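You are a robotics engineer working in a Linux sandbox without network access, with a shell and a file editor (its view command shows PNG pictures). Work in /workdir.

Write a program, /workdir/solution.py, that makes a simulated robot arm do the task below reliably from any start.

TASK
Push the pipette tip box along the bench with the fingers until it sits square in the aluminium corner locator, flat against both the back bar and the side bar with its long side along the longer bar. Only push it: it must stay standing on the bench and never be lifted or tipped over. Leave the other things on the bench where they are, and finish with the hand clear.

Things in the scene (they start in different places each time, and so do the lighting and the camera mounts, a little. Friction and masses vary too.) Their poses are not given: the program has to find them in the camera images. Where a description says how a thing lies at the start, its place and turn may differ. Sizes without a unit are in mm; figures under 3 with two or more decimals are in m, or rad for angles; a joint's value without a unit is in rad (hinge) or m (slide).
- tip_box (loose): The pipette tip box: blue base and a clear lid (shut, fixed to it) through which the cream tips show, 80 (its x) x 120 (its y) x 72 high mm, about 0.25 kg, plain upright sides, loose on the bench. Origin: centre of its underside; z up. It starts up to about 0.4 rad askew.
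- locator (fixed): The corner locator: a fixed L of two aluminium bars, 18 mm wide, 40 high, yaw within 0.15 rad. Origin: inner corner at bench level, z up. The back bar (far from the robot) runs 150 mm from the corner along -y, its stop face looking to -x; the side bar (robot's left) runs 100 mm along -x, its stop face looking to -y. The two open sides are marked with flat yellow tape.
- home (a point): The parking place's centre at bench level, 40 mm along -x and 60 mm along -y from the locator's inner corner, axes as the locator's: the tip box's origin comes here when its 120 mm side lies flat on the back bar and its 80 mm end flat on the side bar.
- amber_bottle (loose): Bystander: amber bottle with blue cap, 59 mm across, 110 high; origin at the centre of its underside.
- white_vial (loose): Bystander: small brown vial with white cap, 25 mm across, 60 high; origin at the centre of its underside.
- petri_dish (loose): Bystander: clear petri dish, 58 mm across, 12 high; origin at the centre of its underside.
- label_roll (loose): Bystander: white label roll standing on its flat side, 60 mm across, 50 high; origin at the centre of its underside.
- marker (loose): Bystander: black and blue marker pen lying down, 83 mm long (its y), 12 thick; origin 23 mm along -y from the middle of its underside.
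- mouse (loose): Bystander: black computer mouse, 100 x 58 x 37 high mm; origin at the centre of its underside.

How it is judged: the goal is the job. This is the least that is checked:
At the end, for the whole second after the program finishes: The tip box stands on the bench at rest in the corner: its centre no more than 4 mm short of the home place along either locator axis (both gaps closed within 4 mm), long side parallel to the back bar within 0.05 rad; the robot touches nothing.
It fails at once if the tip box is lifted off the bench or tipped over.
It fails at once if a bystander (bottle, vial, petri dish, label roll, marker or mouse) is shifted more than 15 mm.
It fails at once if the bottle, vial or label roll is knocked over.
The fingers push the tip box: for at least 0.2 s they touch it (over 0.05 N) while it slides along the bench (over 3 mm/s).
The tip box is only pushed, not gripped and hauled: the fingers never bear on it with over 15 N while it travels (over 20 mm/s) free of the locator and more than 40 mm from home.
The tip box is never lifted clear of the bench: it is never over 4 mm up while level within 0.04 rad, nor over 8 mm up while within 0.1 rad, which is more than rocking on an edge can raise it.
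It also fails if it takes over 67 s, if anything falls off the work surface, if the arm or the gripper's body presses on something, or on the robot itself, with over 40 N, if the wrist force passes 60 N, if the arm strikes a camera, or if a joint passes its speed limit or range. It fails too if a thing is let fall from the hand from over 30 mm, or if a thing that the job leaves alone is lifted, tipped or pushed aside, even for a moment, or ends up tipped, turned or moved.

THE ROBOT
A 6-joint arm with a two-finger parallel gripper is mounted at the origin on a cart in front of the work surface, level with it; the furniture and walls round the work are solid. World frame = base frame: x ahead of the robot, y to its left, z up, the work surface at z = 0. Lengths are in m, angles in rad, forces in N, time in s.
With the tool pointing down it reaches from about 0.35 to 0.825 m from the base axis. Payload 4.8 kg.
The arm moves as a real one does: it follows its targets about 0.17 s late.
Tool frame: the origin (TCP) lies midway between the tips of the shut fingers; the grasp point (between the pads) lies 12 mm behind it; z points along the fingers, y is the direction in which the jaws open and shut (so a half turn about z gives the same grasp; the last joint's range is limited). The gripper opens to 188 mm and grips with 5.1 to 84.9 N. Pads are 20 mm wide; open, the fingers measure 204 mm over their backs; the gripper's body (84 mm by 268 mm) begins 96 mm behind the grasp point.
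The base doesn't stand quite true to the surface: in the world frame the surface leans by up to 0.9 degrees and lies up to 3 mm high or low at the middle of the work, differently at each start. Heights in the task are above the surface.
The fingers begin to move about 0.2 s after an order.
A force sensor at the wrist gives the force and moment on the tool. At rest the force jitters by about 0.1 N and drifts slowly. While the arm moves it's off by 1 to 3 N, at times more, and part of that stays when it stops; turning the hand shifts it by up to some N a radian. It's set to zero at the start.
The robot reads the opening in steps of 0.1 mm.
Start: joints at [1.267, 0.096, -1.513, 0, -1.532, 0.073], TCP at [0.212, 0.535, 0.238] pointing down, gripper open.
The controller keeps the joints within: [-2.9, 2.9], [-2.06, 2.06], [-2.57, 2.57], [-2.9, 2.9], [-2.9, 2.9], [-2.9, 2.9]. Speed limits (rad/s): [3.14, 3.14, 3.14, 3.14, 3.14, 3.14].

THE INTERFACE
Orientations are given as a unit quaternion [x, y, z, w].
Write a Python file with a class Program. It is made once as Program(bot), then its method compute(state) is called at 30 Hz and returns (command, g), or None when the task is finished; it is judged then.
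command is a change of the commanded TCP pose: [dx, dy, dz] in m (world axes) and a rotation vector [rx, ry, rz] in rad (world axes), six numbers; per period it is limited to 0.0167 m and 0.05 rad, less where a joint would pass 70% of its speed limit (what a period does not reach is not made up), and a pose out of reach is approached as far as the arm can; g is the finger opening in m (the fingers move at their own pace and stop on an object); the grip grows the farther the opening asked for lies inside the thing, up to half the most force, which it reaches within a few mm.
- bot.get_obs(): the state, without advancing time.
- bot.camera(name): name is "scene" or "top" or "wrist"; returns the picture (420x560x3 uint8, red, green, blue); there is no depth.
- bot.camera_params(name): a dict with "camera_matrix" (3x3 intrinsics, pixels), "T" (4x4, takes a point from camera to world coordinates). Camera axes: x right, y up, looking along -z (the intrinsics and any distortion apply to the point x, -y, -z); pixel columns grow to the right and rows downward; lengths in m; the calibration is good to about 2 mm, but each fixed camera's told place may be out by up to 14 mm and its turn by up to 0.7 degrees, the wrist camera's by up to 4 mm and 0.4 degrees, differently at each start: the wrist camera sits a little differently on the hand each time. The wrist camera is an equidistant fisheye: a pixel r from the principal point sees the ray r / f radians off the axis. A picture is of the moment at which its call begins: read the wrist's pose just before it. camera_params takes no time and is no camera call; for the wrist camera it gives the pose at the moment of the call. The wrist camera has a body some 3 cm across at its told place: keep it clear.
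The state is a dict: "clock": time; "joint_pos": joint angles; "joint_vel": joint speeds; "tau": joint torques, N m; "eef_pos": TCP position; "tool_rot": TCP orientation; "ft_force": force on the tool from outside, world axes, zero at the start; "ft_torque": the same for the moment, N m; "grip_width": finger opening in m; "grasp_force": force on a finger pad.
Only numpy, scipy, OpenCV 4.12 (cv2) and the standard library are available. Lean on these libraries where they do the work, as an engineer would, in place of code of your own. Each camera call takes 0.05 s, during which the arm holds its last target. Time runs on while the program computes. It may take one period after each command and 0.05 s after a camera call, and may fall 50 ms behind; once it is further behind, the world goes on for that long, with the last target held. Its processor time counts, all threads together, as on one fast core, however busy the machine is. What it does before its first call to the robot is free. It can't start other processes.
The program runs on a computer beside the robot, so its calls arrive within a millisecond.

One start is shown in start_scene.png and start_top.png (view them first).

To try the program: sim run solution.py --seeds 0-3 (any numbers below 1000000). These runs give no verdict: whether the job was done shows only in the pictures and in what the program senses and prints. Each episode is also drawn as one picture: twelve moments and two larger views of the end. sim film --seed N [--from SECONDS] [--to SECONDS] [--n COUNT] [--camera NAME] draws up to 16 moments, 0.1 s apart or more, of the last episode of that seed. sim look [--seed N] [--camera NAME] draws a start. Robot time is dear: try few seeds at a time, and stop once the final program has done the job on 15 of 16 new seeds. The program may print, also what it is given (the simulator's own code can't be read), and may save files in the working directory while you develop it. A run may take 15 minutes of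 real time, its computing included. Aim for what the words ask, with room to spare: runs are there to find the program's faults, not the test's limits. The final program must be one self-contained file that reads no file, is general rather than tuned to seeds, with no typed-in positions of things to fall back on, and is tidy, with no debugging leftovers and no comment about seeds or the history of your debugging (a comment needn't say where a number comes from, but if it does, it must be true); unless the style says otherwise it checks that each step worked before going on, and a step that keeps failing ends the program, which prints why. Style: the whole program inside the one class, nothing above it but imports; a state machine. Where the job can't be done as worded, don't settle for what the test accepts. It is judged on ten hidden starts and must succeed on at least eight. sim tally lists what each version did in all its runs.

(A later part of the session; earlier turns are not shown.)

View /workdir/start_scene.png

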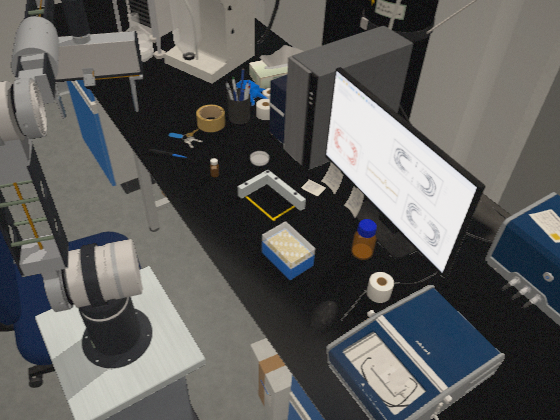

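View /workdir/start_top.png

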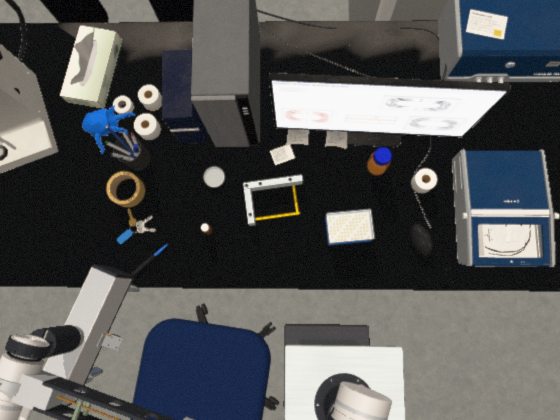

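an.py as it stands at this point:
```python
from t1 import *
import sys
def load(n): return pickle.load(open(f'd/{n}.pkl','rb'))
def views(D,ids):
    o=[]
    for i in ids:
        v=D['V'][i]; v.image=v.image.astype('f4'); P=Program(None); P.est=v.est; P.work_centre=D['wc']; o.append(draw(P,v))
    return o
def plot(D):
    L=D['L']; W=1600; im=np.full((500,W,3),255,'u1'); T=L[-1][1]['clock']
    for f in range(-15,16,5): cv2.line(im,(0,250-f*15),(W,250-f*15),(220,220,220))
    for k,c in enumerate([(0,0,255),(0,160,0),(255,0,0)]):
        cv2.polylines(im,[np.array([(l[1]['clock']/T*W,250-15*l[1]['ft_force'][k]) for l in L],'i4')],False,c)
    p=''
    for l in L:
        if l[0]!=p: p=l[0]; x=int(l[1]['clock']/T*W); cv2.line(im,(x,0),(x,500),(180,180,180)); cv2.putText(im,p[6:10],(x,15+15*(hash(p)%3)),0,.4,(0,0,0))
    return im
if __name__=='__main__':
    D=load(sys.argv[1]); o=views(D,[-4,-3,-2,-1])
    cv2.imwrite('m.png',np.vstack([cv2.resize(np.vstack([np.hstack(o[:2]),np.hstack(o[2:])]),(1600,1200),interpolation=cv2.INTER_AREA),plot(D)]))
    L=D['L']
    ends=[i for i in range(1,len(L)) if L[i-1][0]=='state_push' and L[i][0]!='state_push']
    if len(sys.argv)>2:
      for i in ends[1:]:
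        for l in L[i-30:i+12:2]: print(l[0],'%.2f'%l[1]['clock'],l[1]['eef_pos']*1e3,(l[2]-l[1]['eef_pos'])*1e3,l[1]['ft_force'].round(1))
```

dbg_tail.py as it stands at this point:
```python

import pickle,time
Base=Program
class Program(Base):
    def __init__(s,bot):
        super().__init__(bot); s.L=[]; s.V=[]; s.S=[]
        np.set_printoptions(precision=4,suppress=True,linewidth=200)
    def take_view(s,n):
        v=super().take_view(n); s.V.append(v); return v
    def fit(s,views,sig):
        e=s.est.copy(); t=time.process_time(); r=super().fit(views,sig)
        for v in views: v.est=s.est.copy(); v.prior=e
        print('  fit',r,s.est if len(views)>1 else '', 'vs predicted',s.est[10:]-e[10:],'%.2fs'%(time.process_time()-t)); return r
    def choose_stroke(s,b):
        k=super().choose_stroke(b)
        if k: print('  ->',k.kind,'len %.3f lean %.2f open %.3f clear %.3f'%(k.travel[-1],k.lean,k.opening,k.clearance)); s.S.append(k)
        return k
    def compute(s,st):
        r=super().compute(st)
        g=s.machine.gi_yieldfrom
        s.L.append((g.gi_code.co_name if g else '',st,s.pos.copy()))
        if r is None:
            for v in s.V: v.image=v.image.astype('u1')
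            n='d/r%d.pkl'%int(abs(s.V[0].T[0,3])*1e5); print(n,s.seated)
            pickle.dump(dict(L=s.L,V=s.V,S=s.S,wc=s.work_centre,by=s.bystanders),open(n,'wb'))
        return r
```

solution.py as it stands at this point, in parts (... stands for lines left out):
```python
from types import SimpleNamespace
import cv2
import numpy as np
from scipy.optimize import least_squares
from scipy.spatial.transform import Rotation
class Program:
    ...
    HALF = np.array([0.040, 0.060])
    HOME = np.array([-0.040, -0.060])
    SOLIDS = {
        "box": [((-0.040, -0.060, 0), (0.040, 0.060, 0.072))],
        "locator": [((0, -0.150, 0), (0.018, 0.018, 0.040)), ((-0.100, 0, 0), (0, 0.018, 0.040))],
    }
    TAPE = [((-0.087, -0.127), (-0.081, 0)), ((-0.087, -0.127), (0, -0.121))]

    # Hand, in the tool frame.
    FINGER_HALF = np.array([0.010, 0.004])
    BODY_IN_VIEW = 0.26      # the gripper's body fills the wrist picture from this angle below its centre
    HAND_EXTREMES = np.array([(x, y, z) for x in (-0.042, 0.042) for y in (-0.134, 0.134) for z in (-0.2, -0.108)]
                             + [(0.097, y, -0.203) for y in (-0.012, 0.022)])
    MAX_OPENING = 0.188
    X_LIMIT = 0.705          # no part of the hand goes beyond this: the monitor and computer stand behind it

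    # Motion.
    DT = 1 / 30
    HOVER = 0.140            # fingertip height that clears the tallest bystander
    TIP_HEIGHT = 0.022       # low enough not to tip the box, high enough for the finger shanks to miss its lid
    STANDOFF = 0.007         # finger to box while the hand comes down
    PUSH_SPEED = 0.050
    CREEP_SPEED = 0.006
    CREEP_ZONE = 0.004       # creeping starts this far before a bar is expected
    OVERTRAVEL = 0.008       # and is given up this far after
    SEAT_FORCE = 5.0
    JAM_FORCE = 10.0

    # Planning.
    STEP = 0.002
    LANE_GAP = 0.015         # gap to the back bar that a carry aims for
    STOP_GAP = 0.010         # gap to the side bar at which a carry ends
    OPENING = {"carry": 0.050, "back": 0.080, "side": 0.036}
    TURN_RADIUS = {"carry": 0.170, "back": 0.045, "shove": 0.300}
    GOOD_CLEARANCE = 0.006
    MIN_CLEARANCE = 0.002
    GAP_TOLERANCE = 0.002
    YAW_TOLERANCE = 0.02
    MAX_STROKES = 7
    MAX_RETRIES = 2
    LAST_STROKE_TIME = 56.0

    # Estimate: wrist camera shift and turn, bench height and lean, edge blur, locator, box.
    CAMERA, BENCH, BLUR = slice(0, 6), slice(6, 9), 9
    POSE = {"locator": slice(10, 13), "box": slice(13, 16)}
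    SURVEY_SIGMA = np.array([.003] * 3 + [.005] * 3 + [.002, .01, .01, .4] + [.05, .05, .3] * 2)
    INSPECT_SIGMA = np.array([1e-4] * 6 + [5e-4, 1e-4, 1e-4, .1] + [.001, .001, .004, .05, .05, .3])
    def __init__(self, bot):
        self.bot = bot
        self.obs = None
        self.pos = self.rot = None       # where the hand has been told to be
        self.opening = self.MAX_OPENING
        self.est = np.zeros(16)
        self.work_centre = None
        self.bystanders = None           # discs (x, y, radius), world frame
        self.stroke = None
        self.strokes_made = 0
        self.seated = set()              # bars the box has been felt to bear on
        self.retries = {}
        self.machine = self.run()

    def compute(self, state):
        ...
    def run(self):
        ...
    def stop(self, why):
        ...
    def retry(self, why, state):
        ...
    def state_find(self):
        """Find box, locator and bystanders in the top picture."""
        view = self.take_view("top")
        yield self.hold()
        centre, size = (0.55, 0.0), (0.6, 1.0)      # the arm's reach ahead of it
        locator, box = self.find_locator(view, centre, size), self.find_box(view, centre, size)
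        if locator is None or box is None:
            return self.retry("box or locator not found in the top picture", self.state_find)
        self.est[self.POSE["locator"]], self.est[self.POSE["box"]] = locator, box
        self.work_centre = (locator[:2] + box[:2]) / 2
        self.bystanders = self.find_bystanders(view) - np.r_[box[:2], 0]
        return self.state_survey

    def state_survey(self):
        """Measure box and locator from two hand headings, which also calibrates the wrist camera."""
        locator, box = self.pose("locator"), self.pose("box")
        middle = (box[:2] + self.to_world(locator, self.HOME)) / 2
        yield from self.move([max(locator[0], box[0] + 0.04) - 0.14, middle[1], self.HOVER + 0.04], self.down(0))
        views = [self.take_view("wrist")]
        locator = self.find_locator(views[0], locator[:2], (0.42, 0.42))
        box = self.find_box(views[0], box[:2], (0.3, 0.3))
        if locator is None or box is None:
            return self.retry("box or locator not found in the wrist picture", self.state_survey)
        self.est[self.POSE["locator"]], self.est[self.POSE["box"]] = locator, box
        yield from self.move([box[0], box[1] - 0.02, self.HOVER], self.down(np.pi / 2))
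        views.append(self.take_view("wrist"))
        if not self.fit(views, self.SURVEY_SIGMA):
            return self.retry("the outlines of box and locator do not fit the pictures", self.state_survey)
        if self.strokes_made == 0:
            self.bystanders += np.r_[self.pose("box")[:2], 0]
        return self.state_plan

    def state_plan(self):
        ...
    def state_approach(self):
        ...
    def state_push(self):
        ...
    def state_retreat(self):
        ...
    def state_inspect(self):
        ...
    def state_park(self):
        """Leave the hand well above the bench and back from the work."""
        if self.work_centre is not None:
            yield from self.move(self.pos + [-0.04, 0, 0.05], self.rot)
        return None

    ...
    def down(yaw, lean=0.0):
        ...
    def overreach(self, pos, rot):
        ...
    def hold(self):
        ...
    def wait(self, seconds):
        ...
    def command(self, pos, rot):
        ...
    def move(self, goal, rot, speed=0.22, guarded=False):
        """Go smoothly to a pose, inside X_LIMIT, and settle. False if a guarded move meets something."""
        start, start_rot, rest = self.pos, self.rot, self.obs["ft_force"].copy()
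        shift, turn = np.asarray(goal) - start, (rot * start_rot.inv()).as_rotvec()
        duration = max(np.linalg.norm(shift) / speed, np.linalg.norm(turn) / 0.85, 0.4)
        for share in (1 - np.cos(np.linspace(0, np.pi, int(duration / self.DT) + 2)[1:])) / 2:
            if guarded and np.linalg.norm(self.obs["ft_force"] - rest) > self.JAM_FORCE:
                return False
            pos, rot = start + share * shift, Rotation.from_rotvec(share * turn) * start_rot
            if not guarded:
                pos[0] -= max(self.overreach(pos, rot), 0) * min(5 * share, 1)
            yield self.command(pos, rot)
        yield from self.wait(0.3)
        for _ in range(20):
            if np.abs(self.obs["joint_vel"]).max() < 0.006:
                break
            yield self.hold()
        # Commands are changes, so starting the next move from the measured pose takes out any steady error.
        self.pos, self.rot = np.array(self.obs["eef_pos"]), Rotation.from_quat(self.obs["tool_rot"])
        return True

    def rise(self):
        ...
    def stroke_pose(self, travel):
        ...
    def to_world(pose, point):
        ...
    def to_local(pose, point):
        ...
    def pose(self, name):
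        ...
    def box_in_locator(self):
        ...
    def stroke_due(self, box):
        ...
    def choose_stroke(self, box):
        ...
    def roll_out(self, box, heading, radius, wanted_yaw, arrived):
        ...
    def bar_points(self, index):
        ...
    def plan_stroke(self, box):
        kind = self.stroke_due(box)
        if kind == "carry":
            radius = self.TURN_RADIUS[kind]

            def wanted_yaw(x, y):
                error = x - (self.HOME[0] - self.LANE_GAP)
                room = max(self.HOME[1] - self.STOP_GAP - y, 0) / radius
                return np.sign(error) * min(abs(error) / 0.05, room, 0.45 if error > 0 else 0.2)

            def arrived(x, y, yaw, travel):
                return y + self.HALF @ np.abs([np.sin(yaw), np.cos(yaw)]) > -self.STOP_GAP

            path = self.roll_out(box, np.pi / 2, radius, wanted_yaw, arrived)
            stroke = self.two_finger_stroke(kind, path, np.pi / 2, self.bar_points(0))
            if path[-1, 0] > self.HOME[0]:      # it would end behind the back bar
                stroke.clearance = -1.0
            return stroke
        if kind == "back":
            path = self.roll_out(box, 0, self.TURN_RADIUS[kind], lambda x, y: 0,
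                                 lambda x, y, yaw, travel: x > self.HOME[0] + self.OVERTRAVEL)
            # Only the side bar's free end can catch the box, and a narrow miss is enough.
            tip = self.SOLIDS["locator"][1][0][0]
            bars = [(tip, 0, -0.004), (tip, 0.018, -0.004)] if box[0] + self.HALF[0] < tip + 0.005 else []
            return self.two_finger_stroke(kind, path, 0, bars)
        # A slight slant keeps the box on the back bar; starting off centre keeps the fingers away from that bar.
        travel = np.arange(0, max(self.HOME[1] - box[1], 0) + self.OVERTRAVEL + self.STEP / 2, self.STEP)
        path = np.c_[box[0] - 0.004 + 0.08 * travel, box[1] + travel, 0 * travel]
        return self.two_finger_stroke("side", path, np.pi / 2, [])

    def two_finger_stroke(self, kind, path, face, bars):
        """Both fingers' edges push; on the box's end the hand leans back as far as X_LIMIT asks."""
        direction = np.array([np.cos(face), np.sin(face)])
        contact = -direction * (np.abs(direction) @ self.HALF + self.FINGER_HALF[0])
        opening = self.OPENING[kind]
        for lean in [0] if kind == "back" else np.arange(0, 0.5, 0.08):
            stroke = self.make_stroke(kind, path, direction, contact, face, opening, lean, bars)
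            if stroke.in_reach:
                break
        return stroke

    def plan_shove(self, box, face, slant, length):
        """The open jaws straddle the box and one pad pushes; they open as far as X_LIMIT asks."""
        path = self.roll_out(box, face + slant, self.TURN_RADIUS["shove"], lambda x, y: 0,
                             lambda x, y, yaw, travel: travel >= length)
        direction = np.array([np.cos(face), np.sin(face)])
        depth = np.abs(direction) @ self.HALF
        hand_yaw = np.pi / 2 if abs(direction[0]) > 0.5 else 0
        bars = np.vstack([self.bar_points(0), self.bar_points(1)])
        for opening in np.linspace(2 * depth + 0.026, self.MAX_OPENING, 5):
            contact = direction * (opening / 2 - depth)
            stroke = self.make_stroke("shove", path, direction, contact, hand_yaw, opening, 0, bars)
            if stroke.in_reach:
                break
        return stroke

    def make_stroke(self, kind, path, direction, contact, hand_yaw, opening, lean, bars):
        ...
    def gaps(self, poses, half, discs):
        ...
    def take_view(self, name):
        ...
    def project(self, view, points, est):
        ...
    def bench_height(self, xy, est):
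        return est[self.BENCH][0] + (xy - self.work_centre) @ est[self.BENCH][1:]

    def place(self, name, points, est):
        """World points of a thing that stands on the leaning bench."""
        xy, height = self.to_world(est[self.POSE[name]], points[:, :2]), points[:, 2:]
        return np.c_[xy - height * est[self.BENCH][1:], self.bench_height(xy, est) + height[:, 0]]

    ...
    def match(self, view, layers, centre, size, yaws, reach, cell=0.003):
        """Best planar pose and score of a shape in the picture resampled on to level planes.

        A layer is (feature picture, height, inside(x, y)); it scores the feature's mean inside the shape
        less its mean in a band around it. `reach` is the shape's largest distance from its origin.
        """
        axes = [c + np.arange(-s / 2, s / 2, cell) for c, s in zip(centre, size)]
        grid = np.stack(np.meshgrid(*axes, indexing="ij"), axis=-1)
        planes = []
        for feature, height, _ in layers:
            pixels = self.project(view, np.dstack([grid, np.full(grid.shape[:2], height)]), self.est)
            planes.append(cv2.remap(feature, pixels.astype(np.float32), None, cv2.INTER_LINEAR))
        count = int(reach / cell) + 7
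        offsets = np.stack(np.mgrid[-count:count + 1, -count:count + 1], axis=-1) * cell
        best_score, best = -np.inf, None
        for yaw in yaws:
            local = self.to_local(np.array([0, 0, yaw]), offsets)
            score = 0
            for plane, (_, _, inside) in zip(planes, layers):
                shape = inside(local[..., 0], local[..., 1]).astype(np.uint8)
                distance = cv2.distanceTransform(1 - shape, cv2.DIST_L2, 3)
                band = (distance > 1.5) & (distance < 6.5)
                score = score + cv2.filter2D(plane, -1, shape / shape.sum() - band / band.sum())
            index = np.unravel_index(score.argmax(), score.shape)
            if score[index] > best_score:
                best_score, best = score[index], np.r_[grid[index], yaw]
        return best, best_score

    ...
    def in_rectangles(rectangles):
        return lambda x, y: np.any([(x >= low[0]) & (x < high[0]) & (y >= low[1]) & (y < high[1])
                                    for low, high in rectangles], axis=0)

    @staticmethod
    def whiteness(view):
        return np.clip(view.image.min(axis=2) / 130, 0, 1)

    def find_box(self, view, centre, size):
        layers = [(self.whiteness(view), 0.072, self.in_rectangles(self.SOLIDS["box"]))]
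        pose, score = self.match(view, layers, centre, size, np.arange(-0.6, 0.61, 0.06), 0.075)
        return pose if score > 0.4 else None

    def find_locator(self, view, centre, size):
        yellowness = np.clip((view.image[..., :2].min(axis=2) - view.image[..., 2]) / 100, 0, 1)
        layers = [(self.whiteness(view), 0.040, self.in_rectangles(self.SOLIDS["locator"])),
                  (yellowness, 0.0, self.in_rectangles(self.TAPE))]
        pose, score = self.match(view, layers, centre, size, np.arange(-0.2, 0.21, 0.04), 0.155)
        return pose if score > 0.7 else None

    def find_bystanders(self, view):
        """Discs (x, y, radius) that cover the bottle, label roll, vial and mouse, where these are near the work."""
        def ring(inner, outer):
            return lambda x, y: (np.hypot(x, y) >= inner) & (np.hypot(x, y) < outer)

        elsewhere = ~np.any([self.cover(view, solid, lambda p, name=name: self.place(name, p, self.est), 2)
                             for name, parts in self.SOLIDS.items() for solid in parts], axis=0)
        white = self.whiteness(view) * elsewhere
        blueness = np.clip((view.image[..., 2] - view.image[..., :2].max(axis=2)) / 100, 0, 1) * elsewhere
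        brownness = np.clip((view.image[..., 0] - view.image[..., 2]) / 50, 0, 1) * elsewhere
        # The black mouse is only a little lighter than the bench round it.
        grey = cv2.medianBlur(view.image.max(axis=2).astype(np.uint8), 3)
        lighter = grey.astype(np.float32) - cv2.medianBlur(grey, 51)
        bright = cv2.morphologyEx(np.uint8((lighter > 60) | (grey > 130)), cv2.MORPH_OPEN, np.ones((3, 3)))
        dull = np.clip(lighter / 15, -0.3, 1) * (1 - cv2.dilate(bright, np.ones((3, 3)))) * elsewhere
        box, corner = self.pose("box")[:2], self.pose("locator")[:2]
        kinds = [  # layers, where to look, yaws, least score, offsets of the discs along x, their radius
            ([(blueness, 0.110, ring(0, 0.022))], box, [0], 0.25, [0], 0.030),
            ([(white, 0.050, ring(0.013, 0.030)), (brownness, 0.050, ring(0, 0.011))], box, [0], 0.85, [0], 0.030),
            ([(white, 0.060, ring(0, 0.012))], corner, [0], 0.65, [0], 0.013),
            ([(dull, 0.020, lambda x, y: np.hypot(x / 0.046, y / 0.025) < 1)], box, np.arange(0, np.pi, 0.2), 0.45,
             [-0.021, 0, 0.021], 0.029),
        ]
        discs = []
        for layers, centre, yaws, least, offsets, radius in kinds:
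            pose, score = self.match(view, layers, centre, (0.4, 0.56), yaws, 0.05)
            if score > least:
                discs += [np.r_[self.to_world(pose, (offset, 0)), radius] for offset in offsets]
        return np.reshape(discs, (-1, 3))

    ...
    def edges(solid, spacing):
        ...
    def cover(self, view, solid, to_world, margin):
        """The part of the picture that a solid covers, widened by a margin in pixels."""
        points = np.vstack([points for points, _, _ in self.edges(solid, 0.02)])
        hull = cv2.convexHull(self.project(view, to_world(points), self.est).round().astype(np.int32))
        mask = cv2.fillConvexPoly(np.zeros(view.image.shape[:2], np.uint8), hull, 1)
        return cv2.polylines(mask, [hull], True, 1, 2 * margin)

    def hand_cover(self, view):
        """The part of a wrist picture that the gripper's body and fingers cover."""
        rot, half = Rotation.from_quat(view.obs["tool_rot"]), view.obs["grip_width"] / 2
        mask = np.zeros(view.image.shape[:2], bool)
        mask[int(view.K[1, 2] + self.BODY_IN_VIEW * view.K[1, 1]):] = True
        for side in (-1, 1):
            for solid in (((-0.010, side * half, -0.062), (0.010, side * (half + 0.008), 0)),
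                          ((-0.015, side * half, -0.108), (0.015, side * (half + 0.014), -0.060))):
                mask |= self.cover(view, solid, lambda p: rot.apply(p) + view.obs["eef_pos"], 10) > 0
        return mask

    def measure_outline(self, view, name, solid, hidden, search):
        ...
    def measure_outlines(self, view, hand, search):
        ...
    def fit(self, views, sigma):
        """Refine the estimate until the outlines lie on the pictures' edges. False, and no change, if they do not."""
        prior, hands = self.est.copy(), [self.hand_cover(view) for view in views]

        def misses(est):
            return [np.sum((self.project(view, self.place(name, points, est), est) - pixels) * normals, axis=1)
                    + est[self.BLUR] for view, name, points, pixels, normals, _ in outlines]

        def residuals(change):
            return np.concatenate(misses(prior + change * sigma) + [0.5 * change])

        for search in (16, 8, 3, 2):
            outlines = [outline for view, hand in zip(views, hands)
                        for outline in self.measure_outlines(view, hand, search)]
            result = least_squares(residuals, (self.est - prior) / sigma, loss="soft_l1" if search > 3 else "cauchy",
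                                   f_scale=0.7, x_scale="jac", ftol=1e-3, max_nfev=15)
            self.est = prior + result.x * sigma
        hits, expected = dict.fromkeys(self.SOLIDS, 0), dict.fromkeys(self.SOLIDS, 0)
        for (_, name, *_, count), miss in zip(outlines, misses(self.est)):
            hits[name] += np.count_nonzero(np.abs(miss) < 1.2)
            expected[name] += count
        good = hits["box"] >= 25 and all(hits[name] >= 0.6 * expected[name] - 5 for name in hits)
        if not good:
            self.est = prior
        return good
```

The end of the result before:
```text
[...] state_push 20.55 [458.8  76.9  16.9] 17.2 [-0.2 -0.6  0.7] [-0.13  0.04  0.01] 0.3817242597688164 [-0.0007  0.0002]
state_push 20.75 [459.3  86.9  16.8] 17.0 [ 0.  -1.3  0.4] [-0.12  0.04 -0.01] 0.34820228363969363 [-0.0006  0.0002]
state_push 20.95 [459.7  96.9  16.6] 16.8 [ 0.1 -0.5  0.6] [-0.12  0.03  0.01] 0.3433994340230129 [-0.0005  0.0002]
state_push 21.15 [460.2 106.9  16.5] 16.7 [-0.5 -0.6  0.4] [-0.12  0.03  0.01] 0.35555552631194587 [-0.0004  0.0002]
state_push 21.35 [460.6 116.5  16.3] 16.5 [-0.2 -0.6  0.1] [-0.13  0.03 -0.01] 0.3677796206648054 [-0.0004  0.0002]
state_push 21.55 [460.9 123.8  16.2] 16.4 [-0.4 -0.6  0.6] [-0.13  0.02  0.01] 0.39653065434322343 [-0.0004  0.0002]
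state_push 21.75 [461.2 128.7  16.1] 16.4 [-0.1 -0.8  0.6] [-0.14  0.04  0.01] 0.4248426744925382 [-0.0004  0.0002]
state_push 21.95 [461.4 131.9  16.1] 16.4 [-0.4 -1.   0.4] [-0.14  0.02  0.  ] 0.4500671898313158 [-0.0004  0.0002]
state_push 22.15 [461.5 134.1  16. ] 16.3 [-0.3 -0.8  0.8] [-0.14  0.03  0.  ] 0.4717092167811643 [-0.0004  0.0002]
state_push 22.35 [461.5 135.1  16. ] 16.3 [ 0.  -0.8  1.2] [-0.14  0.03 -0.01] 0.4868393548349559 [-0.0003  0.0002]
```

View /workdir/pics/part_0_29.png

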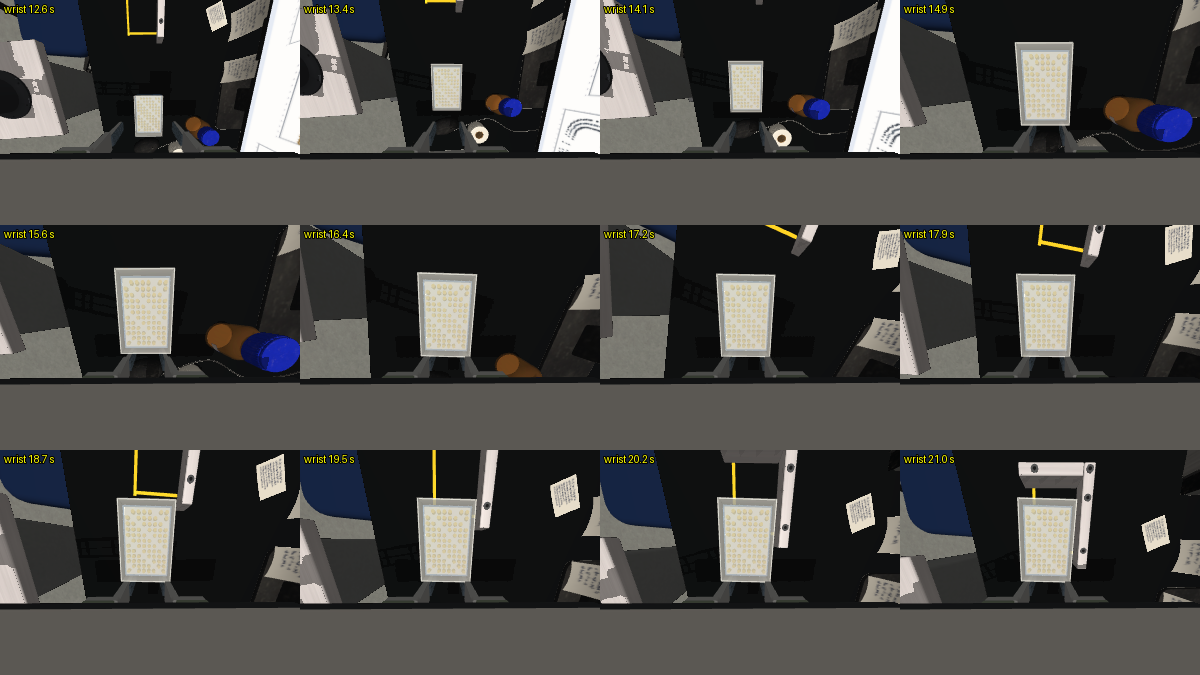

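```bash
cd /workdir; python3 - <<'E'
s=open('solution.py').read()
def rep(a,b):
    global s
    assert s.count(a)==1,a
    s=s.replace(a,b)
rep('''        duration = max(np.linalg.norm(shift) / speed, np.linalg.norm(turn) / 0.85, 0.4)
''','''        distance = np.linalg.norm(shift)
        duration = max(distance / speed, np.pi * np.sqrt(distance / 2 / self.ACCELERATION),
                       np.linalg.norm(turn) / 0.85, 0.4)
''')
rep('''    PUSH_SPEED =''','''    ACCELERATION = 0.7
    PUSH_SPEED =''')
rep('''[0] if kind == "back" else np.arange(0, 0.5, 0.08):''','''np.linspace(0, self.MAX_LEAN[kind], 8):''')
rep('''    TURN_RADIUS =''','''    MAX_LEAN = {"carry": 0.48, "back": 0.0, "side": 0.56}
    TURN_RADIUS =''')
rep("GAP_TOLERANCE = 0.002\n","GAP_TOLERANCE = 0.0025\n")
rep("= 56.0","= 54.0")
rep('''            return np.concatenate(misses(prior + change * sigma) + [0.5 * change])
''','''            # Large misses are softened, as they are likely to be other things' edges; the prior is not.
            miss = np.concatenate(misses(prior + change * sigma))
            return np.r_[miss / (1 + (miss / 0.7) ** 2) ** softening, 0.6 * change]
''')
rep("for search in (16, 8, 3, 2):","for search, softening in ((16, 0.25), (8, 0.25), (3, 0.4), (2, 0.4)):")
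rep('''loss="soft_l1" if search > 3 else "cauchy",
                                   f_scale=0.7, x_scale="jac", ftol=1e-3, max_nfev=15)''','''ftol=1e-4, max_nfev=15)''')
rep('''    def find_box(self, view, centre, size):
        layers = [(self.whiteness(view), 0.072,''','''    def find_box(self, view, centre, size):
        """The lid's top, sought outside the locator, which must have been found first."""
        layers = [(self.whiteness(view) * self.outside(view, ["locator"]), 0.072,''')
a=s.index("        elsewhere = ~np.any("); b=s.index("        white = self.whiteness(view) * elsewhere")
s=s[:a]+"        elsewhere = self.outside(view, self.SOLIDS)\n"+s[b:]
rep('''    def hand_cover(self''','''    def outside(self, view, names):
        """The part of the picture that the named things do not cover."""
        return ~np.any([self.cover(view, solid, lambda p, name=name: self.place(name, p, self.est), 2)
                        for name in names for solid in self.SOLIDS[name]], axis=0)

    def hand_cover(self''')
a=s.index("        centre, size = (0.55"); b=s.index("        return self.state_survey\n\n    def state_survey")
s=s[:a]+'''        if not self.find_both(view, (self.WORK_CENTRE, self.WORK_SIZE), (self.WORK_CENTRE, self.WORK_SIZE)):
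            return self.retry("box or locator not found in the top picture", self.state_find)
        self.bystanders = self.find_bystanders(view)
        self.box_from_top = self.pose("box")[:2]
'''+s[b:]
a=s.index("        locator = self.find_locator(views[0]"); b=s.index("        yield from self.move([box[0], box[1] - 0.02")
s=s[:a]+'''        if not self.find_both(views[0], (locator[:2], (0.42, 0.42)), (box[:2], (0.3, 0.3))):
            return self.retry("box or locator not found in the wrist picture", self.state_survey)
        box = self.pose("box")
'''+s[b:]
rep('''        if self.strokes_made == 0:
            self.bystanders += np.r_[self.pose("box")[:2], 0]
''','''        if self.strokes_made == 0:      # the top camera misplaces the bystanders as much as it did the box
            self.bystanders[:, :2] += self.pose("box")[:2] - self.box_from_top
''')
rep('''    def find_box(self''','''    def find_both(self, view, locator_area, box_area):
        """Put rough poses of locator and box, each sought in an area (centre, size), into the estimate."""
        for name, find, area in (("locator", self.find_locator, locator_area), ("box", self.find_box, box_area)):
            pose = find(view, *area)
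            if pose is None:
                return False
            self.est[self.POSE[name]] = pose
        return True

    def find_box(self''')
rep("        self.work_centre = None\n","        self.box_from_top = None\n")
rep("(xy - self.work_centre)","(xy - self.WORK_CENTRE)")
rep("        if self.work_centre is not None:\n            yield from self.move(self.pos + [-0.04, 0, 0.05], self.rot)","        yield from self.move(self.pos + [-0.04, 0, 0.05], self.rot)")
rep('''    # Hand, in''','''    # The part of the bench that is searched: the arm's reach ahead of it.
    WORK_CENTRE, WORK_SIZE = (0.55, 0.05), (0.6, 1.0)

    # Hand, in''')
rep('''        """Best planar pose''','''        """Best planar pose''')
rep("est[self.BENCH][1:]\n\n    def place","est[self.BENCH][1:]\n\n    def place")
open('solution.py','w').write(s)
E
sed -i 's/wc=s.work_centre/wc=0/' dbg_tail.py
sed -i 's/P.sc=\[\];l=P.find_locator.*/P.sc=[];A=(P.WORK_CENTRE,P.WORK_SIZE);assert P.find_both(v,A,A);l=P.pose("locator")/' t2.py
python3 t2.py | grep -v "^[0-9]* carry[^ ]* back[^ ]* side" | head -12
cat > t3.py <<'E'
from an import *
for n in sys.argv[1:]:
    D=load(n);V=D['V']
    for v in V: v.image=v.image.astype('f4')
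    P=Program(None);A=(P.WORK_CENTRE,P.WORK_SIZE);P.find_both(V[0],A,A);P.find_both(V[1],(P.pose('locator')[:2],(.42,.42)),(P.pose('box')[:2],(.3,.3)))
    t=time.process_time();print(n,P.fit(V[1:3],P.SURVEY_SIGMA),P.est,time.process_time()-t)
    for v in V[3:]:
        e=P.est.copy();res=[]
        for d in ([.008,0,.1],[0,-.008,-.1],[-.01,.005,.05],[0,0,0]):
            P.est=e.copy();P.est[13:]=v.prior[13:]+d;ok=P.fit([v],P.INSPECT_SIGMA);res.append((ok,*((P.box_in_locator()-[-.04,-.06,0])*1e3).round(1).tolist()))
        print('  ',res,(P.est-e)[10:13])
        e=P.est.copy();print('      refind',P.find_both(v,(P.pose('locator')[:2],(.42,.42)),(P.pose('box')[:2],(.3,.3))),(P.est-e)[10:]);P.est=e
E
python3 t3.py r26353 r28068 r27673
```

```text
27 shove(67,c52,l0.00,y-0.20) carry(211,c14,l0.00,y0.00) back(31,c99,l0.00,y0.00) side(23,c99,l0.00,y0.00) back(19,c99,l0.00,y0.00) 0.15
29 shove(77,c23,l0.00,y0.00) carry(299,c14,l0.00,y0.00) back(31,c99,l0.00,y0.00) side(23,c99,l0.00,y0.00) back(19,c99,l0.00,y0.00) 0.12
58 shove(97,c84,l0.00,y0.00) carry(211,c15,l0.00,y0.00) back(31,c99,l0.00,y0.00) side(25,c99,l0.00,y0.00) back(19,c99,l0.00,y0.00) 0.22
65 shove(127,c25,l0.00,y-0.00) carry(171,c15,l0.00,y0.00) back(31,c99,l0.00,y0.00) side(25,c99,l0.00,y0.00) back(19,c99,l0.00,y0.00) 0.58
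75 back(191,c23,l0.00,y0.00) side(33,c99,l0.32,y0.00) 0.00
[1.09 1.19 1.29 1.32 1.35 1.41 1.43 1.48 1.5  1.51 1.52 1.54 1.54 1.56
 1.57 1.58 1.58 1.59 1.6  1.61 1.61 1.61 1.65 1.66 1.66 1.66 1.67 1.67
 1.69 1.7  1.7  1.71]
[0.58 0.66 0.67 0.68 0.71 0.71 0.72 0.73 0.73 0.74 0.75 0.76 0.77 0.8
 0.8  0.82 0.83 0.83 0.83 0.83 0.83 0.83 0.84 0.84 0.84 0.84 0.85 0.85
 0.85 0.86 0.86 0.87]
[0.   0.01 0.04 0.15 0.22 0.44 0.69 0.73 0.74 0.76 0.77 0.81 0.82 0.87
r26353 True [-0.0006  0.0029 -0.0008 -0.0063  0.0002  0.0003  0.0006  0.0093 -0.0049
 -0.0232  0.604   0.2589 -0.1159  0.517   0.0057 -0.3185] 0.27939464
   [(True, -14.9, -10.1, -3.6), (True, -14.9, -10.1, -3.6), (True, -14.9, -10.1, -3.7), (True, -14.9, -10.1, -3.6)] [ 0.0009 -0.0006  0.0007]
      refind False [0. 0. 0. 0. 0. 0.]
   [(True, -0.2, -11.3, 5.0), (True, -0.2, -11.3, 5.0), (True, -0.2, -11.3, 5.0), (True, -0.2, -11.3, 4.9)] [-0.0003  0.0006 -0.0018]
      refind False [0. 0. 0. 0. 0. 0.]
   [(True, -1.0, -1.2, -2.3), (True, -1.0, -1.2, -2.4), (True, -1.0, -1.2, -2.4), (True, -1.0, -1.2, -2.4)] [ 0.0008 -0.0005  0.0014]
      refind False [0. 0. 0. 0. 0. 0.]
r28068 True [ 0.0012  0.0021 -0.0046 -0.0028 -0.0006 -0.0003  0.0022  0.0051 -0.0168
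  0.2551  0.5246  0.2676 -0.0591  0.5378 -0.1009 -0.149 ] 0.2867815120000001
   [(True, 17.3, -301.2, 6.6), (True, 17.3, -301.2, 6.6), (True, 17.3, -301.2, 6.6), (True, 17.3, -301.2, 6.6)] [0.     0.0006 0.0001]
      refind False [0. 0. 0. 0. 0. 0.]
   [(True, -16.4, -6.4, -27.9), (True, -16.4, -6.4, -27.9), (True, -16.4, -6.4, -27.9), (True, -16.4, -6.4, -27.9)] [0.0024 0.0001 0.0037]
      refind False [0. 0. 0. 0. 0. 0.]
   [(True, -0.8, -6.1, 0.8), (True, -0.8, -6.1, 0.8), (True, -0.8, -6.1, 0.7), (True, -0.8, -6.1, 0.8)] [-0.0003 -0.0003  0.0001]
      refind False [0. 0. 0. 0. 0. 0.]
   [(True, -1.1, -1.0, 3.7), (True, -1.1, -1.0, 3.7), (True, -1.1, -1.0, 3.7), (True, -1.1, -1.0, 3.7)] [0.001  0.0004 0.0006]
      refind False [0. 0. 0. 0. 0. 0.]
r27673 True [ 0.002   0.0009 -0.0054 -0.0035 -0.0004 -0.0001  0.0024 -0.0081 -0.0102
  0.0978  0.6691  0.2342 -0.0341  0.527  -0.0292 -0.173 ] 0.25343967299999903
   [(True, -56.6, -9.5, -22.2), (True, -56.6, -9.5, -22.2), (True, -56.6, -9.5, -22.3), (True, -56.6, -9.5, -22.2)] [ 0.0006 -0.0006  0.0027]
      refind True [ 0.      0.003   0.0314  0.      0.     -0.0064]
   [(True, -0.8, -9.7, 0.6), (True, -0.8, -9.7, 0.6), (True, -0.8, -9.7, 0.7), (True, -0.8, -9.7, 0.6)] [ 0.0003  0.0003 -0.0005]
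      refind False [0. 0. 0. 0. 0. 0.]
   [(True, -0.6, -0.3, 5.1), (True, -0.6, -0.3, 5.0), (True, -0.6, -0.3, 5.0), (True, -0.6, -0.3, 5.0)] [ 0.0017 -0.0003 -0.001 ]
      refind True [ 0.     -0.003  -0.0071 -0.03   -0.009  -0.0321]
```

```bash
cd /workdir; python3 - <<'E'
s=open('solution.py').read()
def rep(a,b):
    global s
    assert s.count(a)==1,a
    s=s.replace(a,b)
rep("np.c_[box[0] - 0.004 + 0.08 * travel,","np.c_[box[0] + 0.08 * travel,")
rep("        # A slight slant keeps the box on the back bar; starting off centre keeps the fingers away from that bar.\n","        # A slight slant keeps the box on the back bar while it slides along it.\n")
rep('''        opening = self.OPENING[kind]
''','''        if kind == "side":      # off centre, to keep the fingers away from the back bar
            contact[0] -= 0.004
        opening = self.OPENING[kind]
''')
a=s.index("    def find_both"); b=s.index("    def find_box(")
s=s[:a]+s[b:]
rep('''        if not self.find_both(view, (self.WORK_CENTRE, self.WORK_SIZE), (self.WORK_CENTRE, self.WORK_SIZE)):
''','''        area = self.WORK_CENTRE, self.WORK_SIZE
        if not (self.find_locator(view, *area) and self.find_box(view, *area)):
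''')
rep('''        if not self.find_both(views[0], (locator[:2], (0.42, 0.42)), (box[:2], (0.3, 0.3))):
''','''        # The locator is fixed, so it is only sought before the first stroke, while its tape still shows.
        has_locator = self.strokes_made > 0 or self.find_locator(views[0], locator[:2], (0.42, 0.42))
        if not (has_locator and self.find_box(views[0], box[:2], (0.3, 0.3))):
''')
rep('''        return pose if score > 0.4 else None
''','''        return self.accept("box", pose, score > 0.4)
''')
rep('''        return pose if score > 0.7 else None
''','''        return self.accept("locator", pose, score > 0.7)
''')
rep('''    def find_box(''','''    def accept(self, name, pose, found):
        """Put a thing's rough pose into the estimate if it was found."""
        if found:
            self.est[self.POSE[name]] = pose
        return found

    def find_box(''')
open('solution.py','w').write(s)
E
cat solution.py dbg_tail.py > dbg.py
cat dbg.py - > fault.py <<'E'
B2=Program
class Program(B2):
    def state_inspect(s):
        if s.strokes_made in (1,3):
            s.est[13:15]+=[-.04,-.045]
        return super().state_inspect()
E
sim run fault.py --seeds 35; for s in 65 23 72 75 47; do sim run dbg.py --seeds $s > o$s.txt & done; wait; cat o65.txt o23.txt o72.txt o75.txt o47.txt
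```

```text
seed 35: ran (41.84 s, 0.78 s of it while the program computed)
  peaks (forces smoothed over 0.04 s; joint_speed as a share of its limit): {'wrist_N': 10.07, 'joint_speed': 0.47}
  printed:
      fit True [-0.0005 -0.0001 -0.0005  0.0031 -0.0027 -0.0007  0.0002 -0.0108 -0.0017  0.0305  0.5707  0.1769 -0.0331  0.4843  0.0474 -0.0474] vs predicted [-0.0003 -0.0001  0.0069  0.0003 -0.0006  0.0126] 0.32s
    5.5 s: gaps 42.1 mm (back), 72.3 mm (side), askew -0.014 rad
      -> carry len 0.071 lean 0.00 open 0.050 clear 0.029
      fit False  vs predicted [0. 0. 0. 0. 0. 0.] 0.29s
    Trying again: the box is not where the stroke should have left it
      fit True [-0.0018  0.0004 -0.0013  0.0015 -0.0042 -0.0013  0.0006 -0.013   0.0088 -0.1294  0.5702  0.1772 -0.0326  0.4922  0.1116 -0.0345] vs predicted [-0.0005  0.0004  0.0004  0.0002  0.0039 -0.0345] 0.35s
    17.7 s: gaps 35.8 mm (back), 8.1 mm (side), askew -0.002 rad
      -> back len 0.051 lean 0.00 open 0.080 clear 0.171
      fit True  vs predicted [ 0.0007  0.0001 -0.0001 -0.0005 -0.0018 -0.0003] 0.19s
    26.4 s: gaps 1.0 mm (back), 10.1 mm (side), askew -0.000 rad
      -> side len 0.025 lean 0.00 open 0.036 clear 0.158
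      fit False  vs predicted [0. 0. 0. 0. 0. 0.] 0.20s
    Trying again: the box is not where the stroke should have left it
      fit True [-0.0027  0.002   0.     -0.0031 -0.0078 -0.0025 -0.0007 -0.0105  0.013  -0.3017  0.5711  0.1777 -0.0312  0.5277  0.1186 -0.0338] vs predicted [0.0002 0.0004 0.0015 0.0118 0.0179 0.0262] 0.34s
    39.5 s: gaps 1.5 mm (back), 0.5 mm (side), askew -0.003 rad
    Done: the box is home.
    d/r27586.pkl {'side', 'back'}
seed 35 drawn, picture: /workdir/pics/film_12_35.png
1 run
seed 65: ran (50.98 s, 0.74 s of it while the program computed)
  peaks (forces smoothed over 0.04 s; joint_speed as a share of its limit): {'wrist_N': 9.31, 'joint_speed': 0.49}
  printed:
      fit True [ 0.0036 -0.0012 -0.0035  0.0009  0.0053  0.001   0.0014  0.0015 -0.0075 -0.0152  0.524   0.2753 -0.0719  0.5724  0.0152 -0.4451] vs predicted [-0.002  -0.0007  0.0081 -0.0016 -0.0028 -0.0251] 0.31s
    5.4 s: gaps -106.9 mm (back), 196.0 mm (side), askew -0.373 rad
      -> shove len 0.127 lean 0.00 open 0.127 clear 0.026
      fit True  vs predicted [ 0.0001  0.0005 -0.0016  0.0011  0.0092 -0.1724] 0.15s
    14.1 s: gaps 9.7 mm (back), 167.1 mm (side), askew -0.171 rad
      -> shove len 0.027 lean 0.00 open 0.146 clear 0.028
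      fit True  vs predicted [-0.0008 -0.0004 -0.0002 -0.0009 -0.0014 -0.0192] 0.14s
    21.8 s: gaps 12.4 mm (back), 187.9 mm (side), askew -0.123 rad
      -> carry len 0.185 lean 0.00 open 0.050 clear 0.014
      fit True  vs predicted [ 0.0015  0.0004  0.0007  0.0018 -0.0011 -0.0005] 0.19s
    32.5 s: gaps 14.4 mm (back), 11.4 mm (side), askew 0.002 rad
      -> back len 0.031 lean 0.00 open 0.080 clear 0.189
      fit True  vs predicted [ 0.0003 -0.0001 -0.0007 -0.0005 -0.0005 -0.0001] 0.14s
    40.3 s: gaps 0.7 mm (back), 11.9 mm (side), askew 0.001 rad
      -> side len 0.027 lean 0.00 open 0.036 clear 0.151
      fit True  vs predicted [ 0.0002  0.0003  0.0014 -0.0004 -0.0008  0.0018] 0.14s
    48.6 s: gaps 0.6 mm (back), 1.1 mm (side), askew 0.000 rad
    Done: the box is home.
    d/r28395.pkl {'back', 'side'}
seed 65 drawn, picture: /workdir/pics/film_14_65.png
1 run
seed 23: ran (36.33 s, 0.36 s of it while the program computed)
  peaks (forces smoothed over 0.04 s; joint_speed as a share of its limit): {'wrist_N': 9.28, 'joint_speed': 0.52}
  printed:
      fit True [ 0.001   0.0028 -0.0061 -0.0041  0.0035  0.0009  0.0029 -0.002  -0.0123  0.1997  0.5771  0.2916  0.0973  0.5254 -0.1042 -0.0115] vs predicted [-0.0029 -0.0024  0.0173 -0.0006 -0.0022 -0.0115] 0.28s
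    5.6 s: gaps 50.0 mm (back), 328.9 mm (side), askew -0.109 rad
      -> carry len 0.329 lean 0.00 open 0.050 clear 0.014
      fit True  vs predicted [ 0.0017 -0.      0.0036 -0.     -0.0001  0.0004] 0.16s
    17.9 s: gaps 17.2 mm (back), 9.6 mm (side), askew -0.007 rad
      -> back len 0.033 lean 0.00 open 0.080 clear 0.142
      fit True  vs predicted [-0.      0.     -0.0017 -0.0007 -0.0017 -0.003 ] 0.15s
    25.7 s: gaps 0.7 mm (back), 11.3 mm (side), askew -0.001 rad
      -> side len 0.027 lean 0.00 open 0.036 clear 0.111
      fit True  vs predicted [ 0.0005  0.0004  0.0005 -0.0005 -0.0002 -0.0024] 0.15s
    34.0 s: gaps 1.1 mm (back), 0.5 mm (side), askew -0.003 rad
    Done: the box is home.
    d/r25322.pkl {'side', 'back'}
seed 23 drawn, picture: /workdir/pics/film_17_23.png
1 run
seed 72: ran (35.77 s, 0.33 s of it while the program computed)
  peaks (forces smoothed over 0.04 s; joint_speed as a share of its limit): {'wrist_N': 6.71, 'joint_speed': 0.5}
  printed:
      fit True [ 0.0015 -0.0022 -0.0045 -0.005   0.0036  0.0003  0.0017 -0.0047 -0.0101  0.1873  0.64    0.2465 -0.1051  0.5503 -0.0854 -0.5773] vs predicted [-0.006   0.0005  0.0149 -0.0057 -0.0014  0.0227] 0.30s
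    5.8 s: gaps 14.4 mm (back), 279.4 mm (side), askew -0.472 rad
      -> carry len 0.281 lean 0.21 open 0.050 clear 0.012
      fit True  vs predicted [ 0.0021 -0.0007  0.0028 -0.0012 -0.0019  0.0011] 0.15s
    17.4 s: gaps 17.8 mm (back), 11.0 mm (side), askew 0.008 rad
      -> back len 0.033 lean 0.00 open 0.080 clear 0.184
      fit True  vs predicted [-0.0005  0.0003 -0.0009 -0.0015  0.0008  0.0007] 0.15s
    25.4 s: gaps 0.9 mm (back), 10.6 mm (side), askew 0.002 rad
      -> side len 0.025 lean 0.16 open 0.036 clear 0.166
      fit True  vs predicted [ 0.001  -0.0002  0.0003  0.     -0.0012  0.    ] 0.13s
    33.4 s: gaps 0.9 mm (back), 1.0 mm (side), askew -0.000 rad
    Done: the box is home.
    d/r27736.pkl {'side', 'back'}
seed 72 drawn, picture: /workdir/pics/film_16_72.png
1 run
seed 75: ran (27.07 s, 0.39 s of it while the program computed)
  peaks (forces smoothed over 0.04 s; joint_speed as a share of its limit): {'wrist_N': 9.52, 'joint_speed': 0.45}
  printed:
      fit True [ 0.0027  0.0001  0.0005 -0.0003  0.004   0.0017 -0.0002 -0.008   0.0084 -0.0204  0.6351  0.2034  0.1381  0.4314  0.0965  0.1881] vs predicted [-0.0019 -0.0006  0.0181 -0.0016 -0.0025  0.0081] 0.33s
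    5.6 s: gaps 176.4 mm (back), 17.9 mm (side), askew 0.050 rad
      -> back len 0.193 lean 0.00 open 0.080 clear 0.022
      fit True  vs predicted [ 0.0003 -0.0007 -0.002  -0.001  -0.0006 -0.0026] 0.16s
    16.6 s: gaps 1.1 mm (back), 17.7 mm (side), askew -0.001 rad
      -> side len 0.033 lean 0.40 open 0.036 clear 0.120
      fit True  vs predicted [ 0.0003 -0.0015  0.0005 -0.0006 -0.002   0.0062] 0.14s
    24.7 s: gaps 1.0 mm (back), 0.4 mm (side), askew 0.006 rad
    Done: the box is home.
    d/r25836.pkl {'side', 'back'}
seed 75 drawn, picture: /workdir/pics/film_13_75.png
1 run
seed 47: ran (33.7 s, 0.4 s of it while the program computed)
  peaks (forces smoothed over 0.04 s; joint_speed as a share of its limit): {'wrist_N': 7.94, 'joint_speed': 0.52}
  printed:
      fit True [ 0.0017 -0.0017  0.0007 -0.0038  0.0045  0.0009 -0.0005  0.0188 -0.0127  0.3525  0.614   0.2724 -0.1103  0.5751  0.011   0.4111] vs predicted [-0.002   0.0024  0.0097 -0.0019 -0.001  -0.0089] 0.38s
    5.4 s: gaps -30.1 mm (back), 204.0 mm (side), askew 0.521 rad
      -> carry len 0.209 lean 0.41 open 0.050 clear 0.010
      fit True  vs predicted [ 0.0012 -0.0002 -0.0008  0.001  -0.0014  0.0004] 0.15s
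    15.6 s: gaps 14.0 mm (back), 11.3 mm (side), askew 0.013 rad
      -> back len 0.031 lean 0.00 open 0.080 clear 0.193
      fit True  vs predicted [-0.     -0.      0.0029 -0.0001  0.0005  0.0026] 0.12s
    23.2 s: gaps 0.3 mm (back), 10.7 mm (side), askew -0.000 rad
      -> side len 0.025 lean 0.00 open 0.036 clear 0.179
      fit True  vs predicted [ 0.0003  0.0003 -0.0007 -0.     -0.0005 -0.0005] 0.11s
    31.4 s: gaps 0.2 mm (back), 0.9 mm (side), askew 0.000 rad
    Done: the box is home.
    d/r27003.pkl {'side', 'back'}
seed 47 drawn, picture: /workdir/pics/film_15_47.png
1 run
```

```bash
cd /workdir; python3 - <<'E'
s=open('solution.py').read()
def rep(a,b):
    global s
    assert s.count(a)==1,a
    s=s.replace(a,b)
rep('''        for opening in np.linspace(2 * depth''','''        # The pad pushes in line with the box's centre, and a little beside it to turn the box square.
        aside = np.array([-direction[1], direction[0]]) * (np.clip(0.04 * box[2], -0.005, 0.005) - depth * slant)
        for opening in np.linspace(2 * depth''')
rep("contact = direction * (opening / 2 - depth)\n","contact = direction * (opening / 2 - depth) + aside\n")
open('solution.py','w').write(s)
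t=open('dbg_tail.py').read()
t=t.replace("        if r is None:\n","        if r is None:\n            s.take_view('top')\n")
open('dbg_tail.py','w').write(t)
E
cat solution.py dbg_tail.py > dbg.py
for s in 65 29 10 103; do sim run dbg.py --seeds $s > o$s.txt & done; wait; cat o65.txt o29.txt o10.txt o103.txt | grep -v "fit True \["
python3 - $(cat o65.txt o29.txt o10.txt o103.txt | grep -o 'r[0-9]*\.pkl' | cut -d. -f1) <<'E'
from an import *
o=[]
for n in sys.argv[1:]:
    V=load(n)['V'];a,b=[cv2.resize((255*(v.image[120:290,130:480,::-1]/255)**.6).astype('u1'),None,fx=1.6,fy=1.6) for v in (V[0],V[-1])]
    o.append(np.hstack([a,b,cv2.convertScaleAbs(cv2.absdiff(cv2.blur(a,(3,3)),cv2.blur(b,(3,3))),alpha=4)]))
cv2.imwrite('m.png',np.vstack(o))
E
```

View /workdir/m.png

```text
seed 65: ran (42.0 s, 0.8 s of it while the program computed)
  peaks (forces smoothed over 0.04 s; joint_speed as a share of its limit): {'wrist_N': 9.86, 'joint_speed': 0.49}
  printed:
    5.4 s: gaps -106.9 mm (back), 196.0 mm (side), askew -0.373 rad
      -> shove len 0.127 lean 0.00 open 0.127 clear 0.026
      fit True  vs predicted [ 0.0001  0.0003 -0.0015  0.0009  0.0013 -0.0024] 0.17s
    14.2 s: gaps 9.5 mm (back), 174.7 mm (side), askew -0.001 rad
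      -> carry len 0.173 lean 0.00 open 0.050 clear 0.014
      fit True  vs predicted [ 0.0006 -0.0001 -0.0001 -0.0003 -0.0008 -0.0007] 0.15s
    23.5 s: gaps 15.6 mm (back), 9.7 mm (side), askew 0.004 rad
      -> back len 0.031 lean 0.00 open 0.080 clear 0.188
      fit True  vs predicted [ 0.0004  0.0001  0.0004 -0.0003  0.0003 -0.0006] 0.15s
    31.5 s: gaps 0.7 mm (back), 9.5 mm (side), askew -0.001 rad
      -> side len 0.025 lean 0.00 open 0.036 clear 0.151
      fit True  vs predicted [ 0.0002  0.0003  0.0006 -0.0005 -0.0009  0.0012] 0.13s
    39.6 s: gaps 0.6 mm (back), 1.3 mm (side), askew 0.001 rad
    Done: the box is home.
    d/r28395.pkl {'side', 'back'}
seed 65 drawn, picture: /workdir/pics/film_21_65.png
1 run
seed 29: ran (42.7 s, 0.4 s of it while the program computed)
  peaks (forces smoothed over 0.04 s; joint_speed as a share of its limit): {'wrist_N': 9.57, 'joint_speed': 0.52}
  printed:
    5.5 s: gaps -75.1 mm (back), 306.9 mm (side), askew -0.090 rad
      -> shove len 0.067 lean 0.00 open 0.106 clear 0.023
      fit True  vs predicted [ 0.      0.      0.      0.0018 -0.002   0.0064] 0.15s
    12.5 s: gaps -17.6 mm (back), 300.5 mm (side), askew 0.006 rad
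      -> carry len 0.303 lean 0.00 open 0.050 clear 0.014
      fit True  vs predicted [ 0.0023  0.0004  0.0041 -0.0011 -0.0004  0.0064] 0.16s
    24.3 s: gaps 18.5 mm (back), 9.0 mm (side), askew 0.004 rad
      -> back len 0.035 lean 0.00 open 0.080 clear 0.158
      fit True  vs predicted [-0.0002  0.0001  0.0005 -0.0009 -0.0005  0.0014] 0.12s
    32.1 s: gaps 0.7 mm (back), 9.7 mm (side), askew 0.001 rad
      -> side len 0.025 lean 0.00 open 0.036 clear 0.116
      fit True  vs predicted [ 0.001   0.0005  0.0003 -0.0001 -0.0003  0.0042] 0.13s
    40.4 s: gaps 1.1 mm (back), 0.9 mm (side), askew 0.004 rad
    Done: the box is home.
    d/r28068.pkl {'back', 'side'}
seed 29 drawn, picture: /workdir/pics/film_20_29.png
1 run
seed 10: ran (35.93 s, 0.41 s of it while the program computed)
  peaks (forces smoothed over 0.04 s; joint_speed as a share of its limit): {'wrist_N': 9.11, 'joint_speed': 0.5}
  printed:
    6.0 s: gaps 64.0 mm (back), 242.8 mm (side), askew 0.107 rad
      -> carry len 0.243 lean 0.00 open 0.050 clear 0.008
      fit True  vs predicted [ 0.0013 -0.0012  0.0009  0.0005 -0.0009 -0.0064] 0.15s
    16.7 s: gaps 28.7 mm (back), 10.1 mm (side), askew -0.021 rad
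      -> back len 0.045 lean 0.00 open 0.080 clear 0.158
      fit True  vs predicted [-0.0002  0.0004 -0.0002 -0.0009  0.0014  0.0028] 0.14s
    25.2 s: gaps 0.7 mm (back), 9.2 mm (side), askew 0.003 rad
      -> side len 0.025 lean 0.00 open 0.036 clear 0.151
      fit True  vs predicted [ 0.0007 -0.0004  0.0004 -0.0001 -0.0017  0.001 ] 0.15s
    33.5 s: gaps 0.7 mm (back), 1.4 mm (side), askew 0.001 rad
    Done: the box is home.
    d/r28159.pkl {'side', 'back'}
seed 10 drawn, picture: /workdir/pics/film_18_10.png
1 run
seed 103: ran (33.98 s, 0.46 s of it while the program computed)
  peaks (forces smoothed over 0.04 s; joint_speed as a share of its limit): {'wrist_N': 7.31, 'joint_speed': 0.49}
  printed:
    5.8 s: gaps 53.3 mm (back), 197.2 mm (side), askew -0.082 rad
      -> carry len 0.197 lean 0.14 open 0.050 clear 0.012
      fit True  vs predicted [ 0.0008 -0.      0.0033 -0.0003 -0.001  -0.0007] 0.16s
    15.6 s: gaps 21.3 mm (back), 11.1 mm (side), askew -0.018 rad
      -> back len 0.037 lean 0.00 open 0.080 clear 0.154
      fit True  vs predicted [ 0.0001 -0.0001 -0.0014 -0.0012  0.0005  0.0002] 0.15s
    23.5 s: gaps 1.2 mm (back), 10.6 mm (side), askew 0.002 rad
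      -> side len 0.025 lean 0.32 open 0.036 clear 0.133
      fit True  vs predicted [ 0.0001 -0.      0.0008 -0.0001 -0.0008 -0.0019] 0.13s
    31.6 s: gaps 0.4 mm (back), 0.7 mm (side), askew -0.003 rad
    Done: the box is home.
    d/r25259.pkl {'back', 'side'}
seed 103 drawn, picture: /workdir/pics/film_19_103.png
1 run
```

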